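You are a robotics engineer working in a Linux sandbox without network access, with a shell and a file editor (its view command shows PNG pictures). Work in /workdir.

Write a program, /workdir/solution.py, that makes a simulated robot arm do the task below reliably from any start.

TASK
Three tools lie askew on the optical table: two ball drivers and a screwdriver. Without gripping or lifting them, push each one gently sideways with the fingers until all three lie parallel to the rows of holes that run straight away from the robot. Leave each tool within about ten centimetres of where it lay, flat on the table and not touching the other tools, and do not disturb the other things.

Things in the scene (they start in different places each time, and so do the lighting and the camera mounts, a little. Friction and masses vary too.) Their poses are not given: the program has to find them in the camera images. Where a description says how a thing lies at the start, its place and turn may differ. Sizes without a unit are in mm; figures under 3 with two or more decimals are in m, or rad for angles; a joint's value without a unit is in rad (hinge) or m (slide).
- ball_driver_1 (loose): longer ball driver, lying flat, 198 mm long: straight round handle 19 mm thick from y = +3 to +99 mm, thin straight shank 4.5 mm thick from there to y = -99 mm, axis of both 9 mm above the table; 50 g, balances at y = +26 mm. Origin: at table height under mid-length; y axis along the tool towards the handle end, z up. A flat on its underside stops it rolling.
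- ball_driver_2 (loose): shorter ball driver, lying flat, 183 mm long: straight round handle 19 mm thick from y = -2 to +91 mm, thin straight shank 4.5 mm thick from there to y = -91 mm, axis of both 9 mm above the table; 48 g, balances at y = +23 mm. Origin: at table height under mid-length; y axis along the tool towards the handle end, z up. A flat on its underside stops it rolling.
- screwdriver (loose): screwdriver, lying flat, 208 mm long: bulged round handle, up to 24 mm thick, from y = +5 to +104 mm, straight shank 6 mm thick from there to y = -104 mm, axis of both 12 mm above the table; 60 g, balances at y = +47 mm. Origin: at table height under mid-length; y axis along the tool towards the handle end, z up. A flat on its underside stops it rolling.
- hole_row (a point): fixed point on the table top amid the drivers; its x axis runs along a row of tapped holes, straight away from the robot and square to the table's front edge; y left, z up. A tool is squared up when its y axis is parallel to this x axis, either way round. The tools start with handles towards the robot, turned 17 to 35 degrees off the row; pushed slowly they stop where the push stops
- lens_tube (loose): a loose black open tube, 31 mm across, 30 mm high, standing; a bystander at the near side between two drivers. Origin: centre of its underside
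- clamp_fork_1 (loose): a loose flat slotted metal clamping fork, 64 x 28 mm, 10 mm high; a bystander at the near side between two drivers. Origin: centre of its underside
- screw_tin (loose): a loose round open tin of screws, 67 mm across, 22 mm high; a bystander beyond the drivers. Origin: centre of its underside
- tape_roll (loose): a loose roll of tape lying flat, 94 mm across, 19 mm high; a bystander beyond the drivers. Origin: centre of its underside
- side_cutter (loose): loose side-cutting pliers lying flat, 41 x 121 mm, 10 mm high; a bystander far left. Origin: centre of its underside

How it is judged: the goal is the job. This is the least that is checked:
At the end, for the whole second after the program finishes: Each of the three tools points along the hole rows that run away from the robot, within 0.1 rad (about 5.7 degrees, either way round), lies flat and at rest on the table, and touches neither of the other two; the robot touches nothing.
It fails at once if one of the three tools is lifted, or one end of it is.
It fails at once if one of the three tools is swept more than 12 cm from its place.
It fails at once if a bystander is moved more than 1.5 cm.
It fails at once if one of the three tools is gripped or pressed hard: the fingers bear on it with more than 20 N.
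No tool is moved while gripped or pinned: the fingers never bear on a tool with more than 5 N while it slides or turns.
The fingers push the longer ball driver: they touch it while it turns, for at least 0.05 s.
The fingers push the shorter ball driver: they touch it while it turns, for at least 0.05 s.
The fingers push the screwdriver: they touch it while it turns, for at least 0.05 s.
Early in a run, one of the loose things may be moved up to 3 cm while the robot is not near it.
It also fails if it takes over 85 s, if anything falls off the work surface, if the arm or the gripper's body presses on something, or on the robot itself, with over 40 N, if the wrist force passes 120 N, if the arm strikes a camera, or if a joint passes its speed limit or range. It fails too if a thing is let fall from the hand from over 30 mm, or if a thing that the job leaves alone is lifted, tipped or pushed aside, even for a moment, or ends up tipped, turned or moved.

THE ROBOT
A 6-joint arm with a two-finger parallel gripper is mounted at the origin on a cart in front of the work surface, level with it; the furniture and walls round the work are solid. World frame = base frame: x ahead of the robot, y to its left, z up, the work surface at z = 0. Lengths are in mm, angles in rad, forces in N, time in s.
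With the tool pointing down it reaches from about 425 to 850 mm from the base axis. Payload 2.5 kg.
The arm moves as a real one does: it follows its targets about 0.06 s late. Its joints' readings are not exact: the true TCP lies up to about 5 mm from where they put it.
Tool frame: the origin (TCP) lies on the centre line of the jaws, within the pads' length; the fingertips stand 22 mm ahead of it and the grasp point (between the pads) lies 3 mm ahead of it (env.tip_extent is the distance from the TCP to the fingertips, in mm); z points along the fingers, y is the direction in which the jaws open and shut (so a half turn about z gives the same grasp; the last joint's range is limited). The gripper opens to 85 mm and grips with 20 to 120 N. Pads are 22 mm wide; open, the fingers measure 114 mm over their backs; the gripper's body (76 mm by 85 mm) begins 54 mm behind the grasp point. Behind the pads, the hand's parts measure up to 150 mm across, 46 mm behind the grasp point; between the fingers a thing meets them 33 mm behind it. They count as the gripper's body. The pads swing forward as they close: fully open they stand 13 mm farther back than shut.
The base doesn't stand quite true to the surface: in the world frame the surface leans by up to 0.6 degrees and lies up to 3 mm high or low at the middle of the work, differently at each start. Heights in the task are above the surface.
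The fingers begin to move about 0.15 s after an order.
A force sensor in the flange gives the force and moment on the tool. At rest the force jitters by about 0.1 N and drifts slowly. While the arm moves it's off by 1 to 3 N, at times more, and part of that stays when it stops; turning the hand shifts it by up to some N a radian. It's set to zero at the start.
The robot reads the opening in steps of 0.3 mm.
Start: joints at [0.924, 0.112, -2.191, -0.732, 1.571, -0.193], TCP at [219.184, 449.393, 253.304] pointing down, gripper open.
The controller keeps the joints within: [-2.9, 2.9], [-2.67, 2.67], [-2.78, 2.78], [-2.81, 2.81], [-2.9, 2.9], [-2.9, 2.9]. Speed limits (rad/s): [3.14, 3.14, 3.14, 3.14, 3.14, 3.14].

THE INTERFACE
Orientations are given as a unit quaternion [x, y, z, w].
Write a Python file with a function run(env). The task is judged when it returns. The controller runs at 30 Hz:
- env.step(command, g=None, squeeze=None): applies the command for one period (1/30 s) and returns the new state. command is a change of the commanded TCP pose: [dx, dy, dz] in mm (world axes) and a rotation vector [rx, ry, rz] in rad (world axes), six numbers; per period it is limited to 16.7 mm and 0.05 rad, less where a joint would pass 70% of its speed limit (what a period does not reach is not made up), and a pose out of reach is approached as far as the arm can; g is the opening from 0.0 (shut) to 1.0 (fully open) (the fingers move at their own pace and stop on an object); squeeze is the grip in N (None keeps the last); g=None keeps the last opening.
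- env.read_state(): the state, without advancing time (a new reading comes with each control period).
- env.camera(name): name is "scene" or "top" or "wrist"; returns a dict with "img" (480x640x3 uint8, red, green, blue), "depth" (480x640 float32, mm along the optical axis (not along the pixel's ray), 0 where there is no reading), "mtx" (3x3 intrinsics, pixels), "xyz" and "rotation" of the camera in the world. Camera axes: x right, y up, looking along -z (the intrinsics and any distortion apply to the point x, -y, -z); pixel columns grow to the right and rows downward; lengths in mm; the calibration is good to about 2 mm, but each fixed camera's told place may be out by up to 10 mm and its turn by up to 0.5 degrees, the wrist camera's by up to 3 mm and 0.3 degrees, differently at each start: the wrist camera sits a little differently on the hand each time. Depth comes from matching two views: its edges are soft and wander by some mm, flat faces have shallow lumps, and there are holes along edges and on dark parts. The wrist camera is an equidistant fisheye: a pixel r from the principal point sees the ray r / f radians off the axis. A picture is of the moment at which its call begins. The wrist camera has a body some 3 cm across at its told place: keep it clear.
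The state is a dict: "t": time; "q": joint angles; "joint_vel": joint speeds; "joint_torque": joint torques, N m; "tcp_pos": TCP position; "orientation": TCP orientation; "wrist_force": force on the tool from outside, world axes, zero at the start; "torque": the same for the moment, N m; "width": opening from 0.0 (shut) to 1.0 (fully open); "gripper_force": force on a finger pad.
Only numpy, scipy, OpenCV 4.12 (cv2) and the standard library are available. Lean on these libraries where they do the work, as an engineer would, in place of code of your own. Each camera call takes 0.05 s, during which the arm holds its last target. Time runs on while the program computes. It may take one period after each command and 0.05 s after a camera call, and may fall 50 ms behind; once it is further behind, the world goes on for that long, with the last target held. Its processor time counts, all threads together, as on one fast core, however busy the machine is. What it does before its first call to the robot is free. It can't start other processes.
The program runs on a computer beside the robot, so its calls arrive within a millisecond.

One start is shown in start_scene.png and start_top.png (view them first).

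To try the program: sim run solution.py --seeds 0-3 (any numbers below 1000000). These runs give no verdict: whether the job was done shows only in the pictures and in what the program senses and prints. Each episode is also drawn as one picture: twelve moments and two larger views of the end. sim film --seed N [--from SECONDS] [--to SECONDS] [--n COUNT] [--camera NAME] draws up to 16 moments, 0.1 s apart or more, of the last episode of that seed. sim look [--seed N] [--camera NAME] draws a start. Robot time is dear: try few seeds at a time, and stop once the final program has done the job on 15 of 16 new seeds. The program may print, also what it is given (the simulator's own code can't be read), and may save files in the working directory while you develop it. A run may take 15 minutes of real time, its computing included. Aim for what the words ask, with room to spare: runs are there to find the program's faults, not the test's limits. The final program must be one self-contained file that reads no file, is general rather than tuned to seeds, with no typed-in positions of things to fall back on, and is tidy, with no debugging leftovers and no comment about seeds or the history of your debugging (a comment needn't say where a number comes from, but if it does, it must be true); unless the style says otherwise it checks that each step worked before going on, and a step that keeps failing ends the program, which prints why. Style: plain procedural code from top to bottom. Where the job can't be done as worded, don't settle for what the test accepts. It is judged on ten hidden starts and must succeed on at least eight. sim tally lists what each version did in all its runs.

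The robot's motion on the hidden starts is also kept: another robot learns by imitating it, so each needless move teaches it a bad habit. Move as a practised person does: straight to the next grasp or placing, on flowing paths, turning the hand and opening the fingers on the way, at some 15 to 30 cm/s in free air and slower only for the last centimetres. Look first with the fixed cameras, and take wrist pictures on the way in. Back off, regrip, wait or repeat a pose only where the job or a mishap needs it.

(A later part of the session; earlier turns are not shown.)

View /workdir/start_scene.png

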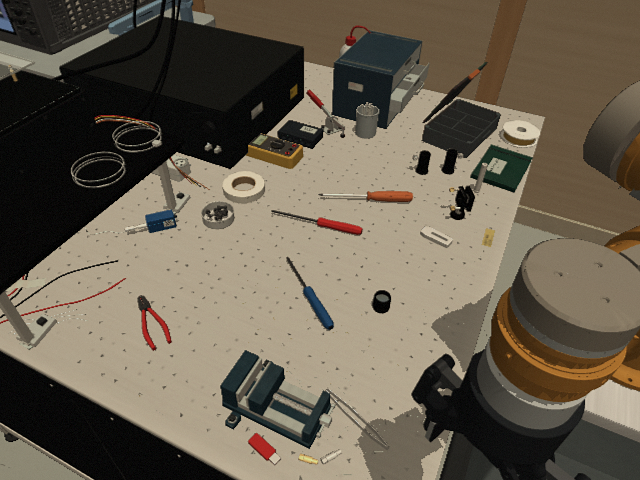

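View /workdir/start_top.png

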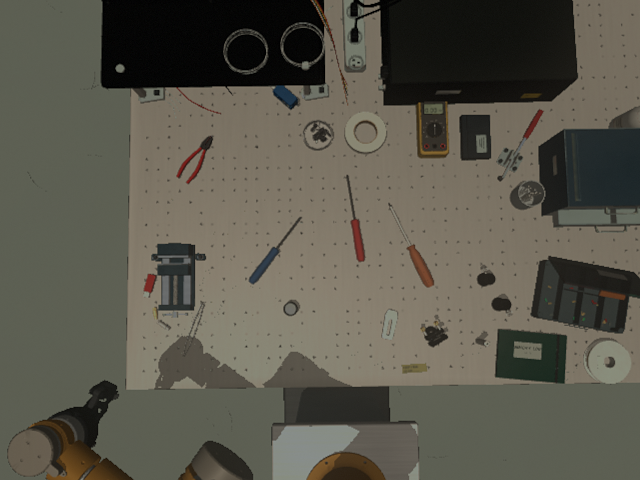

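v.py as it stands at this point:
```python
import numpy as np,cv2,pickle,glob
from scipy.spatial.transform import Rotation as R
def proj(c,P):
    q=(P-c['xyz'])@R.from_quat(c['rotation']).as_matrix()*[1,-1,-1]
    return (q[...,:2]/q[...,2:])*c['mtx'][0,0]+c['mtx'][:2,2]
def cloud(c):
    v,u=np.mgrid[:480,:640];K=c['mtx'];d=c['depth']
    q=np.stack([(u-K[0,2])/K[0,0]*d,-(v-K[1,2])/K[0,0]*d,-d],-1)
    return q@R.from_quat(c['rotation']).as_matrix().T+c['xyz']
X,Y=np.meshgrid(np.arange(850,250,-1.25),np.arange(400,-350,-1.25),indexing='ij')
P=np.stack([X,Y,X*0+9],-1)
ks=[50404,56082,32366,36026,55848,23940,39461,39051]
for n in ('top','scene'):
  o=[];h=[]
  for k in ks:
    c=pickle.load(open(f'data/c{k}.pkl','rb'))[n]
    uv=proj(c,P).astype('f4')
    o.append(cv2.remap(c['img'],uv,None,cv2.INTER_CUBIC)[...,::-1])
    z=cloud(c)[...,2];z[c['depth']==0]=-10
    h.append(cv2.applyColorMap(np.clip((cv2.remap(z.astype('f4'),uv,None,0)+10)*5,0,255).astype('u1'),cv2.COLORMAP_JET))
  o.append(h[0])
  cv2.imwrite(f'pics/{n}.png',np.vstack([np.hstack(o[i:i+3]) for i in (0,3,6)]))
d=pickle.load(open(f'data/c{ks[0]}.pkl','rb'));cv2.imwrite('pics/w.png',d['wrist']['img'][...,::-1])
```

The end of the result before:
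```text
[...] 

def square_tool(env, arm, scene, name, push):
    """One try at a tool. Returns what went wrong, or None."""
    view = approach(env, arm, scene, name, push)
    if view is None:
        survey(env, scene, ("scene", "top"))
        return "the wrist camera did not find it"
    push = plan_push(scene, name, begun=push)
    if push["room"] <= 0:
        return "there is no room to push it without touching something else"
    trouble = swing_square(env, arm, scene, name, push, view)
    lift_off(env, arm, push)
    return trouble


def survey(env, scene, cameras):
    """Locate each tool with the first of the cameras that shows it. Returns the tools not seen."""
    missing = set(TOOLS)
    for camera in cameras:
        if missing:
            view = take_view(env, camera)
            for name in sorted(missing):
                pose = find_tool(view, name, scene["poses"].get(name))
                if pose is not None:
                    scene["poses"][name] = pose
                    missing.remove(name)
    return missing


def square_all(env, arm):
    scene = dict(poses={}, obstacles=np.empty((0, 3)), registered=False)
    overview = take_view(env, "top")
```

```bash
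cd /workdir; sim run solution.py --seeds 200-215 | grep -v -e drawn -e printed | sed 's/(forces smoothed.*limit)//' ; for s in $(seq 200 215); do sim look --seed $s --camera top | grep -o '/workdir.*png'; done > looks.txt
python3 - <<'E'
import cv2,glob,numpy as np
L=open('looks.txt').read().split();o=[];w=[]
for s,l in zip(range(200,216),L):
    F=cv2.imread(glob.glob(f'pics/film_*_{s}.png')[0]);a=cv2.imread(l).astype('f4');b=cv2.resize(F[675:,600:],(640,480)).astype('f4')
    c=lambda x:(lambda y:y*160/np.median(y,axis=(0,1)))(x[100:370,150:530])
    i=cv2.resize(np.clip(.4*c(a)+.6*c(b),0,255).astype('u1'),None,fx=1.3,fy=1.3);cv2.putText(i,str(s),(5,20),0,.7,(0,0,0),2);o.append(i)
    w.append(cv2.resize(F[675:,:600],(440,330)))
for n,x in(('w',o),('w2',w)):cv2.imwrite(f'pics/{n}.png',np.vstack([np.hstack(x[i:i+4]) for i in range(0,16,4)]))
E
```

View /workdir/pics/w.png

View /workdir/pics/w2.png

```text
seed 200: ran (14.35 s)
  peaks : {'wrist_N': 2.3, 'joint_speed': 0.26}
    longer ball driver: +0.3 degrees off the rows
    shorter ball driver: -0.2 degrees off the rows
    screwdriver: -0.2 degrees off the rows
seed 201: ran (13.88 s)
  peaks : {'wrist_N': 2.17, 'joint_speed': 0.23}
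    longer ball driver: -0.2 degrees off the rows
    shorter ball driver: -0.1 degrees off the rows
    screwdriver: +0.1 degrees off the rows
seed 202: ran (14.65 s)
  peaks : {'wrist_N': 2.19, 'joint_speed': 0.35}
    longer ball driver: -0.2 degrees off the rows
    shorter ball driver: +0.7 degrees off the rows
    screwdriver: -1.8 degrees off the rows
seed 203: ran (13.95 s)
  peaks : {'wrist_N': 2.36, 'joint_speed': 0.25}
    longer ball driver: -0.7 degrees off the rows
    shorter ball driver: -0.1 degrees off the rows
    screwdriver: +0.0 degrees off the rows
seed 204: ran (15.28 s)
  peaks : {'wrist_N': 2.42, 'joint_speed': 0.51}
    longer ball driver: -0.3 degrees off the rows
    shorter ball driver: -0.3 degrees off the rows
    screwdriver: -0.3 degrees off the rows
seed 205: ran (14.45 s)
  peaks : {'wrist_N': 2.41, 'joint_speed': 0.29}
    longer ball driver: -1.4 degrees off the rows
    shorter ball driver: +0.9 degrees off the rows
    screwdriver: +0.5 degrees off the rows
seed 206: ran (15.88 s)
  peaks : {'wrist_N': 2.46, 'joint_speed': 0.41}
    longer ball driver: -0.6 degrees off the rows
    shorter ball driver: -0.9 degrees off the rows
    screwdriver: -0.5 degrees off the rows
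seed 207: ran (14.92 s)
  peaks : {'wrist_N': 2.41, 'joint_speed': 0.31}
    longer ball driver: -0.1 degrees off the rows
    shorter ball driver: +0.5 degrees off the rows
    screwdriver: +0.0 degrees off the rows
seed 208: ran (13.75 s)
  peaks : {'wrist_N': 2.33, 'joint_speed': 0.24}
    longer ball driver: -0.3 degrees off the rows
    shorter ball driver: -0.3 degrees off the rows
    screwdriver: +0.2 degrees off the rows
seed 209: ran (14.02 s)
  peaks : {'wrist_N': 2.43, 'joint_speed': 0.29}
    longer ball driver: -0.1 degrees off the rows
    shorter ball driver: +0.1 degrees off the rows
    screwdriver: +0.6 degrees off the rows
seed 210: ran (14.32 s)
  peaks : {'wrist_N': 2.3, 'joint_speed': 0.37}
    longer ball driver: +0.4 degrees off the rows
    shorter ball driver: +0.5 degrees off the rows
    screwdriver: -0.2 degrees off the rows
seed 211: ran (17.52 s)
  peaks : {'wrist_N': 2.16, 'joint_speed': 0.41}
    longer ball driver: +0.4 degrees off the rows
    shorter ball driver: -0.6 degrees off the rows
    screwdriver: +0.7 degrees off the rows
seed 212: ran (13.95 s)
  peaks : {'wrist_N': 2.41, 'joint_speed': 0.31}
    longer ball driver: -0.6 degrees off the rows
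    shorter ball driver: +0.1 degrees off the rows
    screwdriver: -0.4 degrees off the rows
seed 213: ran (14.75 s)
  peaks : {'wrist_N': 2.44, 'joint_speed': 0.25}
    longer ball driver: -0.0 degrees off the rows
    shorter ball driver: +0.5 degrees off the rows
    screwdriver: +0.1 degrees off the rows
seed 214: ran (14.75 s)
  peaks : {'wrist_N': 2.51, 'joint_speed': 0.43}
    longer ball driver: +0.2 degrees off the rows
    shorter ball driver: +0.6 degrees off the rows
    screwdriver: +0.1 degrees off the rows
seed 215: ran (14.78 s)
  peaks : {'wrist_N': 2.38, 'joint_speed': 0.24}
    longer ball driver: -0.1 degrees off the rows
    shorter ball driver: -0.3 degrees off the rows
    screwdriver: -1.5 degrees off the rows
16 run
```

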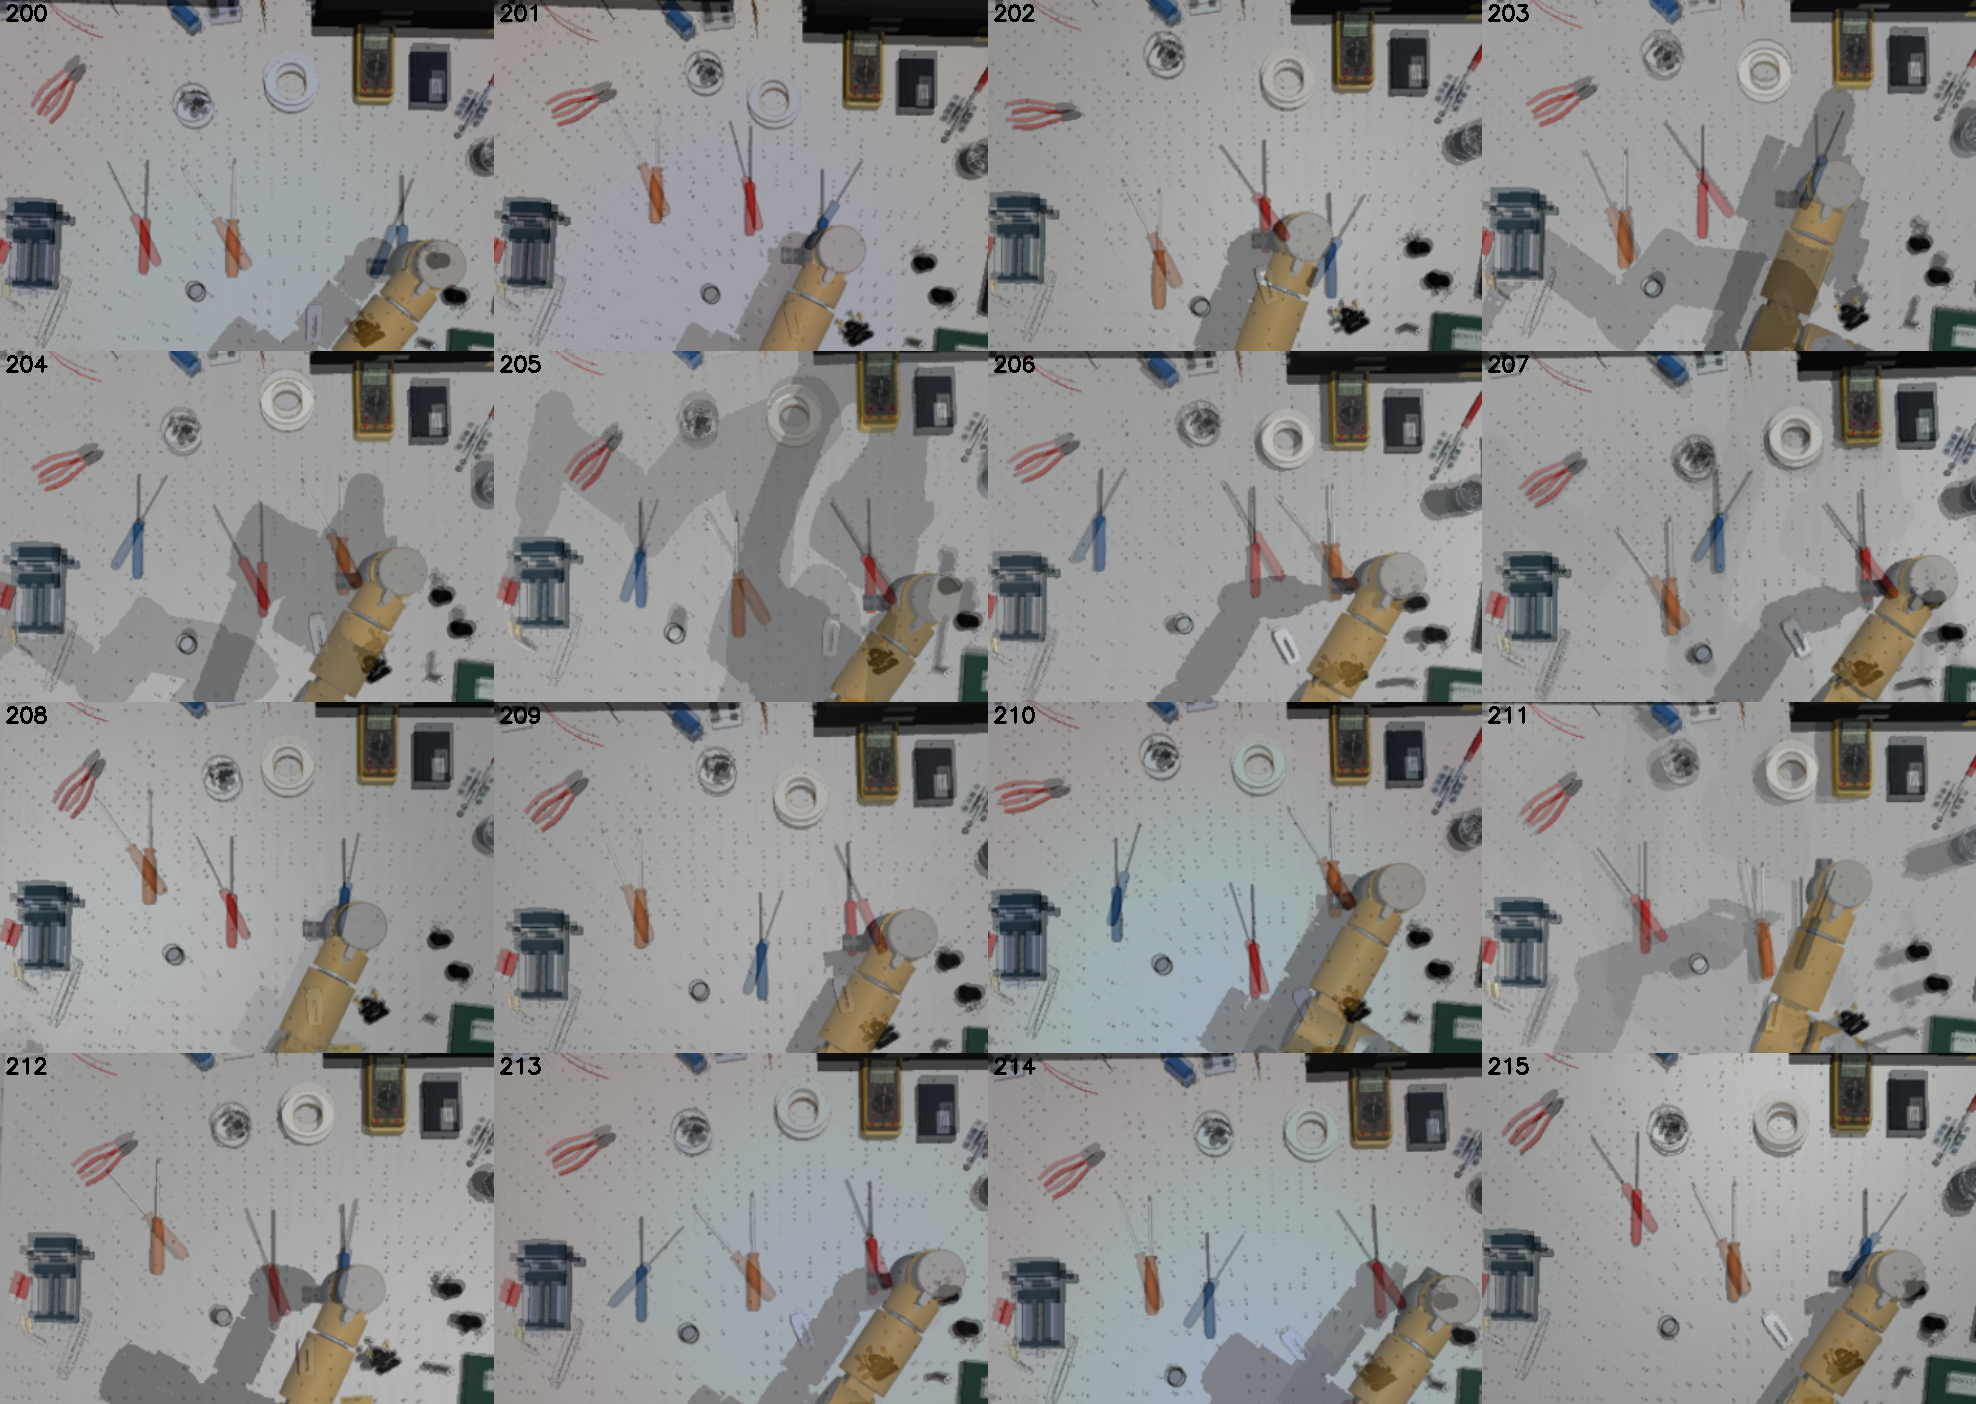

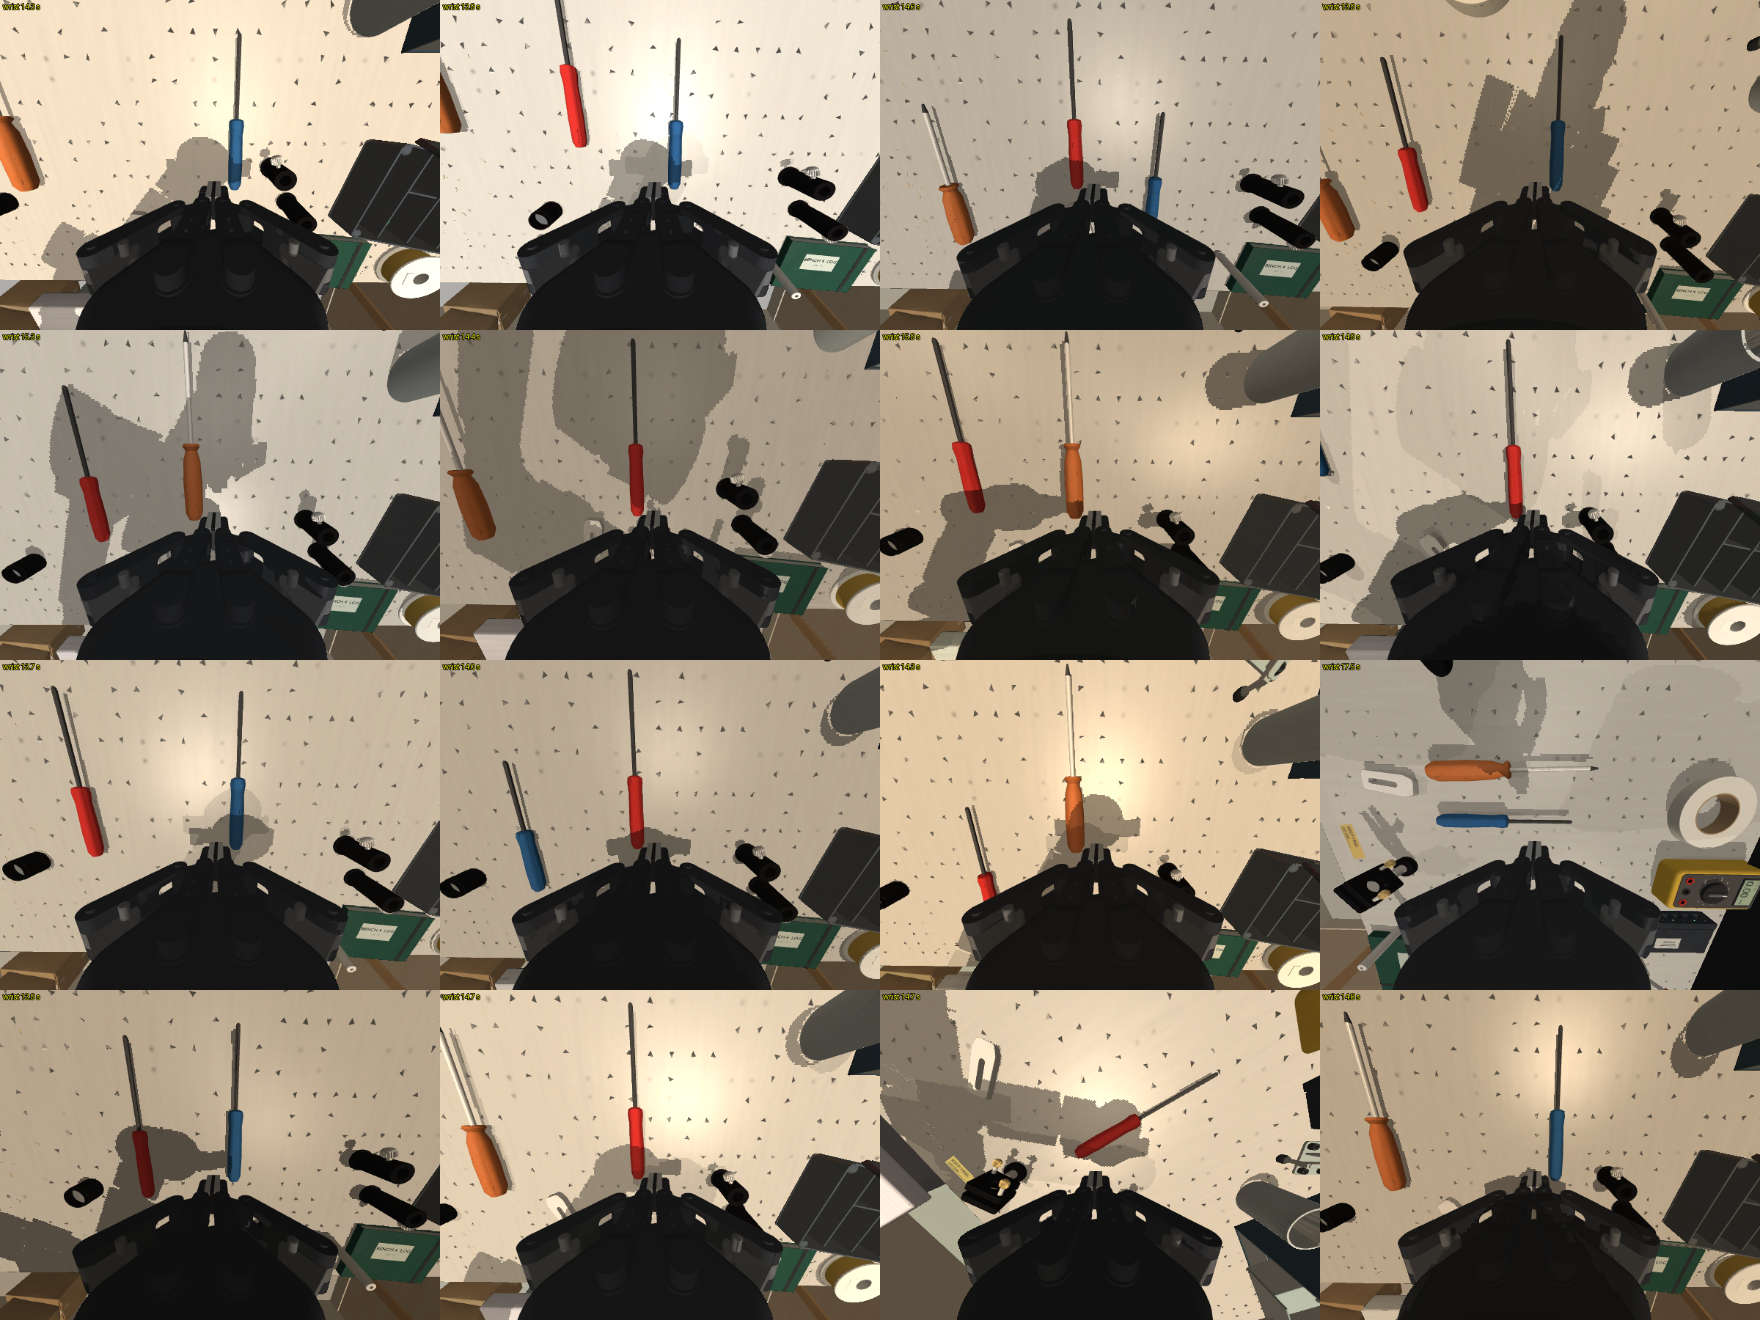

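```bash
cd /workdir; for s in $(seq 200 215); do sim film --seed $s --n 2 --camera top | grep -o '/workdir.*png'; done > parts.txt; sim tally | tail -8
python3 - <<'E'
import cv2,glob,numpy as np
o=[]
for s,l in zip(range(200,216),open('parts.txt').read().split()):
    F=cv2.imread(l);w=F.shape[0]*4//3;a,b=[cv2.resize(cv2.cvtColor(x,6),(640,480))[90:380,150:530] for x in(F[:,:w],F[:,w:2*w])]
    i=cv2.resize(np.dstack([a,a,b]),(475,360));cv2.putText(i,str(s),(5,20),0,.7,(0,0,0),2);o.append(i)
print(F.shape,len(o))
cv2.imwrite('pics/w.png',np.vstack([np.hstack(o[i:i+4]) for i in range(0,16,4)]))
F=cv2.imread(glob.glob('pics/film_*_207.png')[0])[675:,600:]
cv2.imwrite('pics/w2.png',cv2.resize(F[135:265,240:370],None,fx=6,fy=6,interpolation=2))
E
```

View /workdir/pics/w.png

View /workdir/pics/w2.png

```text
version 2, probe.py: 3 runs, on seeds 1,4-5; peak wrist force 15 N, highest fall 0 mm, largest shift of a thing to be left alone 0 mm
version 3, dbg.py: 3 runs, on seeds 2-4; peak wrist force 3 N, highest fall 0 mm, largest shift of a thing to be left alone 0 mm
version 4, dbg.py: 3 runs, on seeds 2-4; peak wrist force 3 N, highest fall 0 mm, largest shift of a thing to be left alone 0 mm
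version 5, dbg.py: 4 runs, on seeds 2,7,16,28; peak wrist force 2 N, highest fall 0 mm, largest shift of a thing to be left alone 0 mm
version 6, dbg.py: 2 runs, on seeds 16,28; peak wrist force 3 N, highest fall 0 mm, largest shift of a thing to be left alone 0 mm
version 7, shank.py: 1 runs, on seeds 5; peak wrist force 2 N, highest fall 0 mm, largest shift of a thing to be left alone 0 mm
version 8, dbg.py: 8 runs, on seeds 100-107; peak wrist force 3 N, highest fall 0 mm, largest shift of a thing to be left alone 0 mm
version 9, solution.py as it stands: 16 runs, on seeds 200-215; peak wrist force 2 N, highest fall 0 mm, largest shift of a thing to be left alone 0 mm
(450, 1200, 3) 16
```

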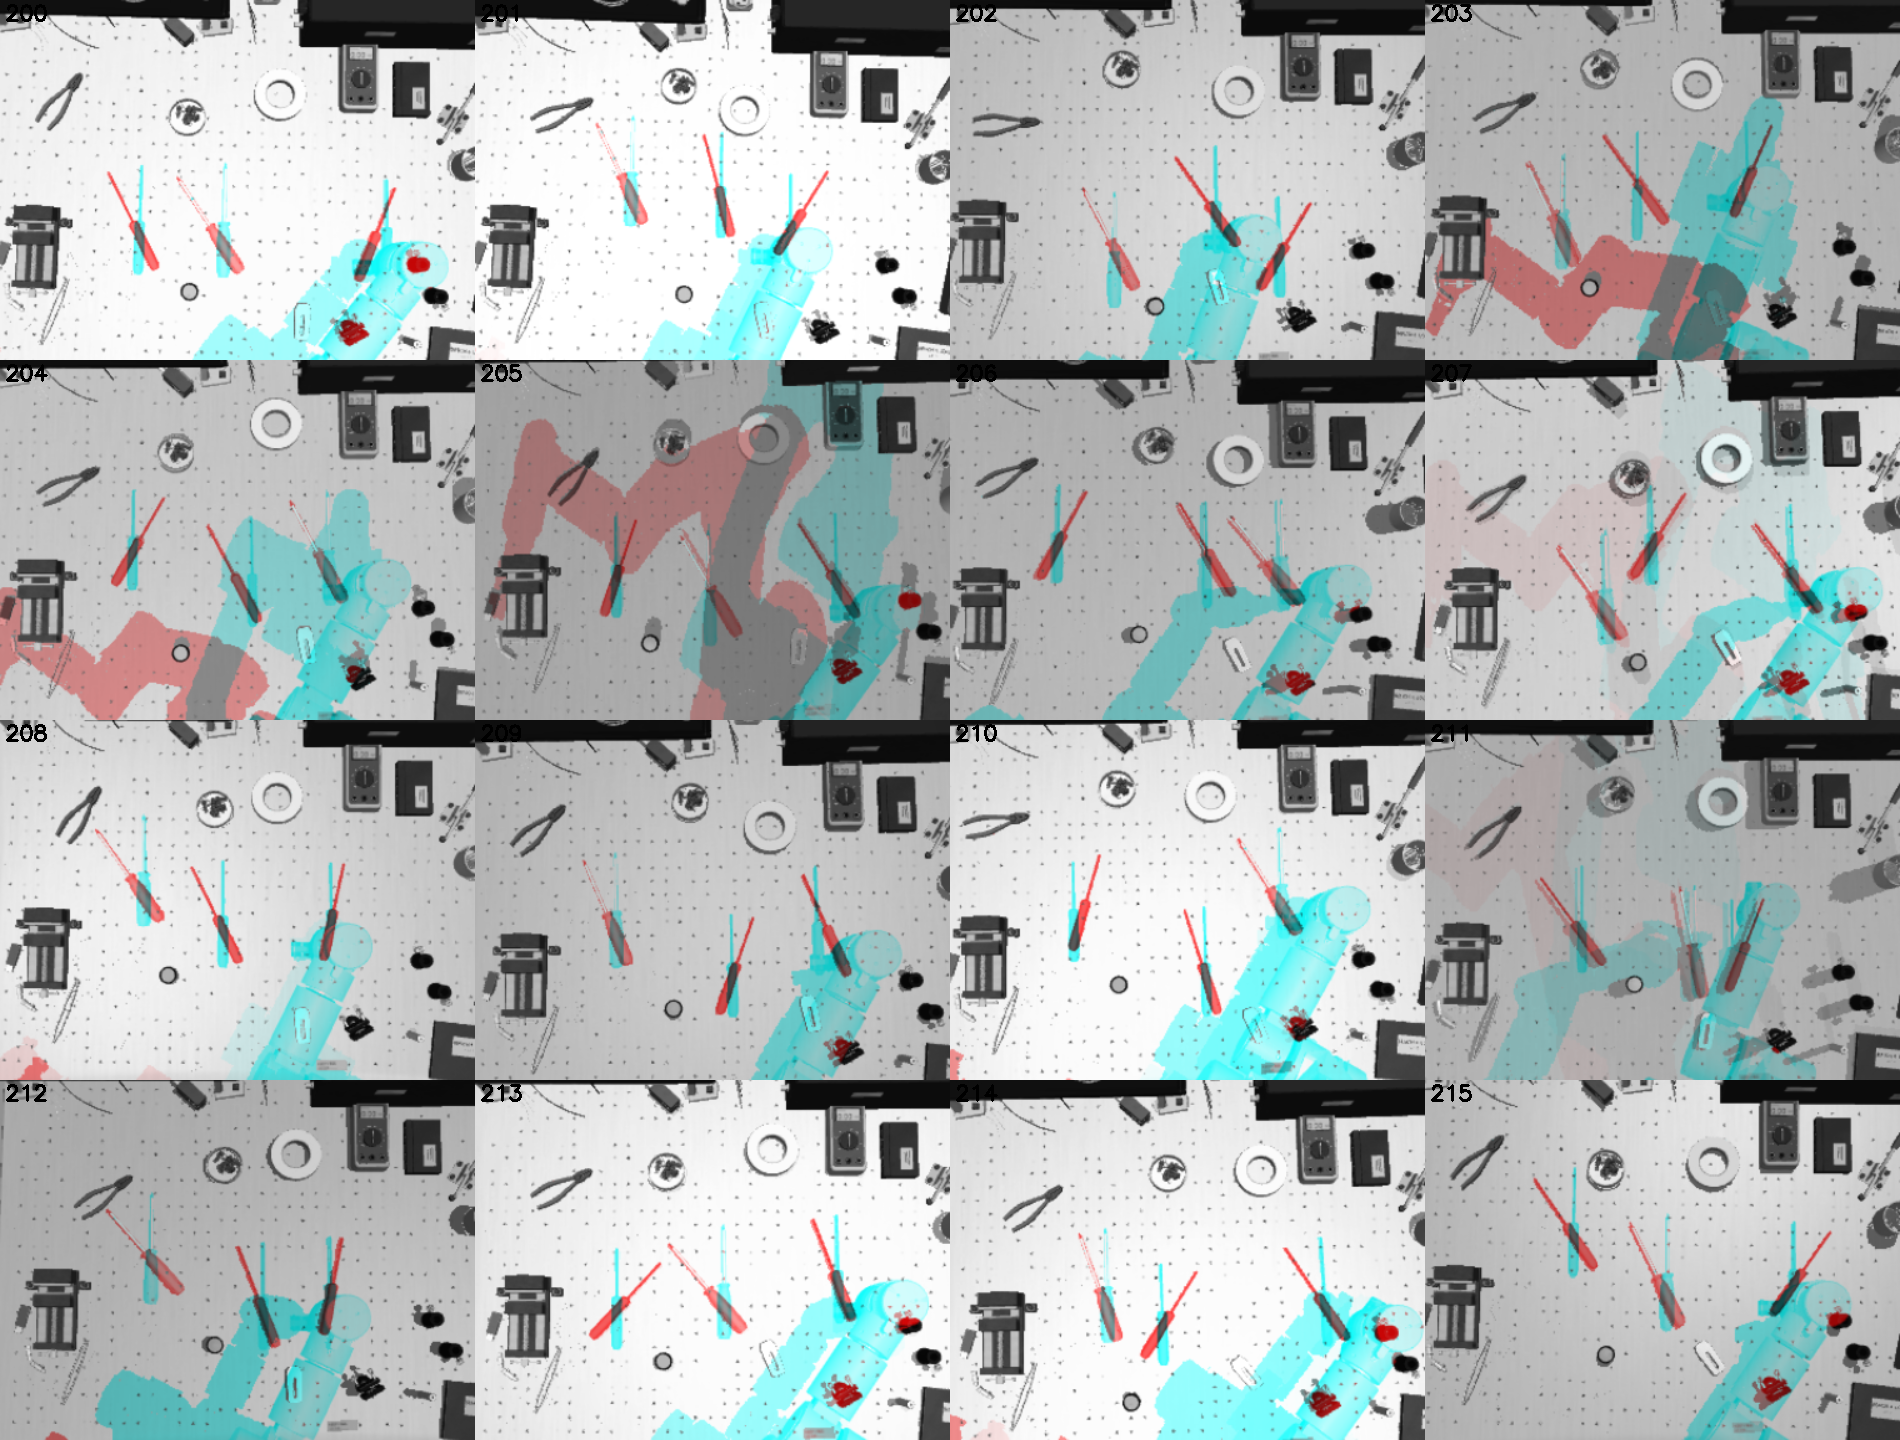

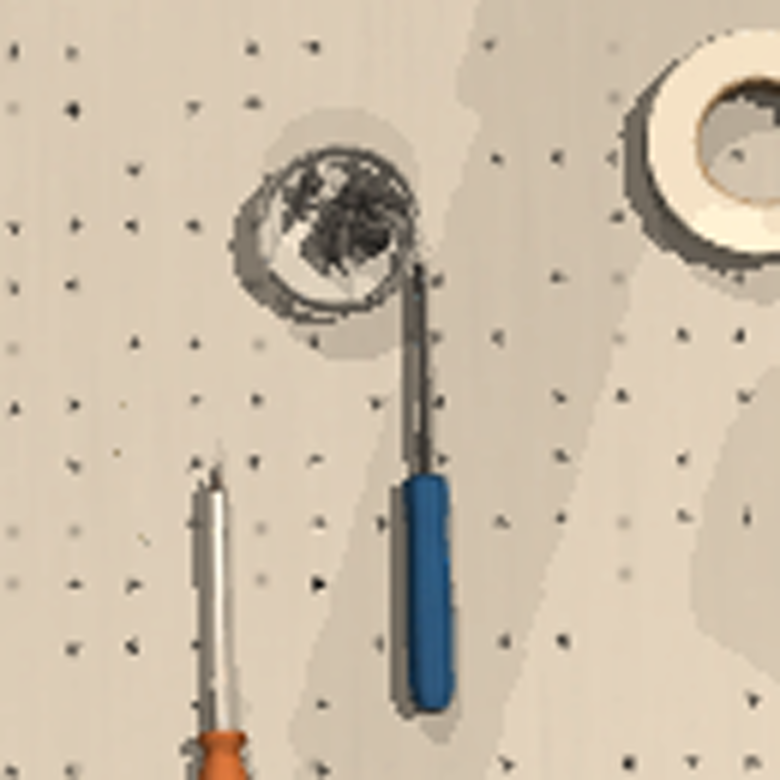

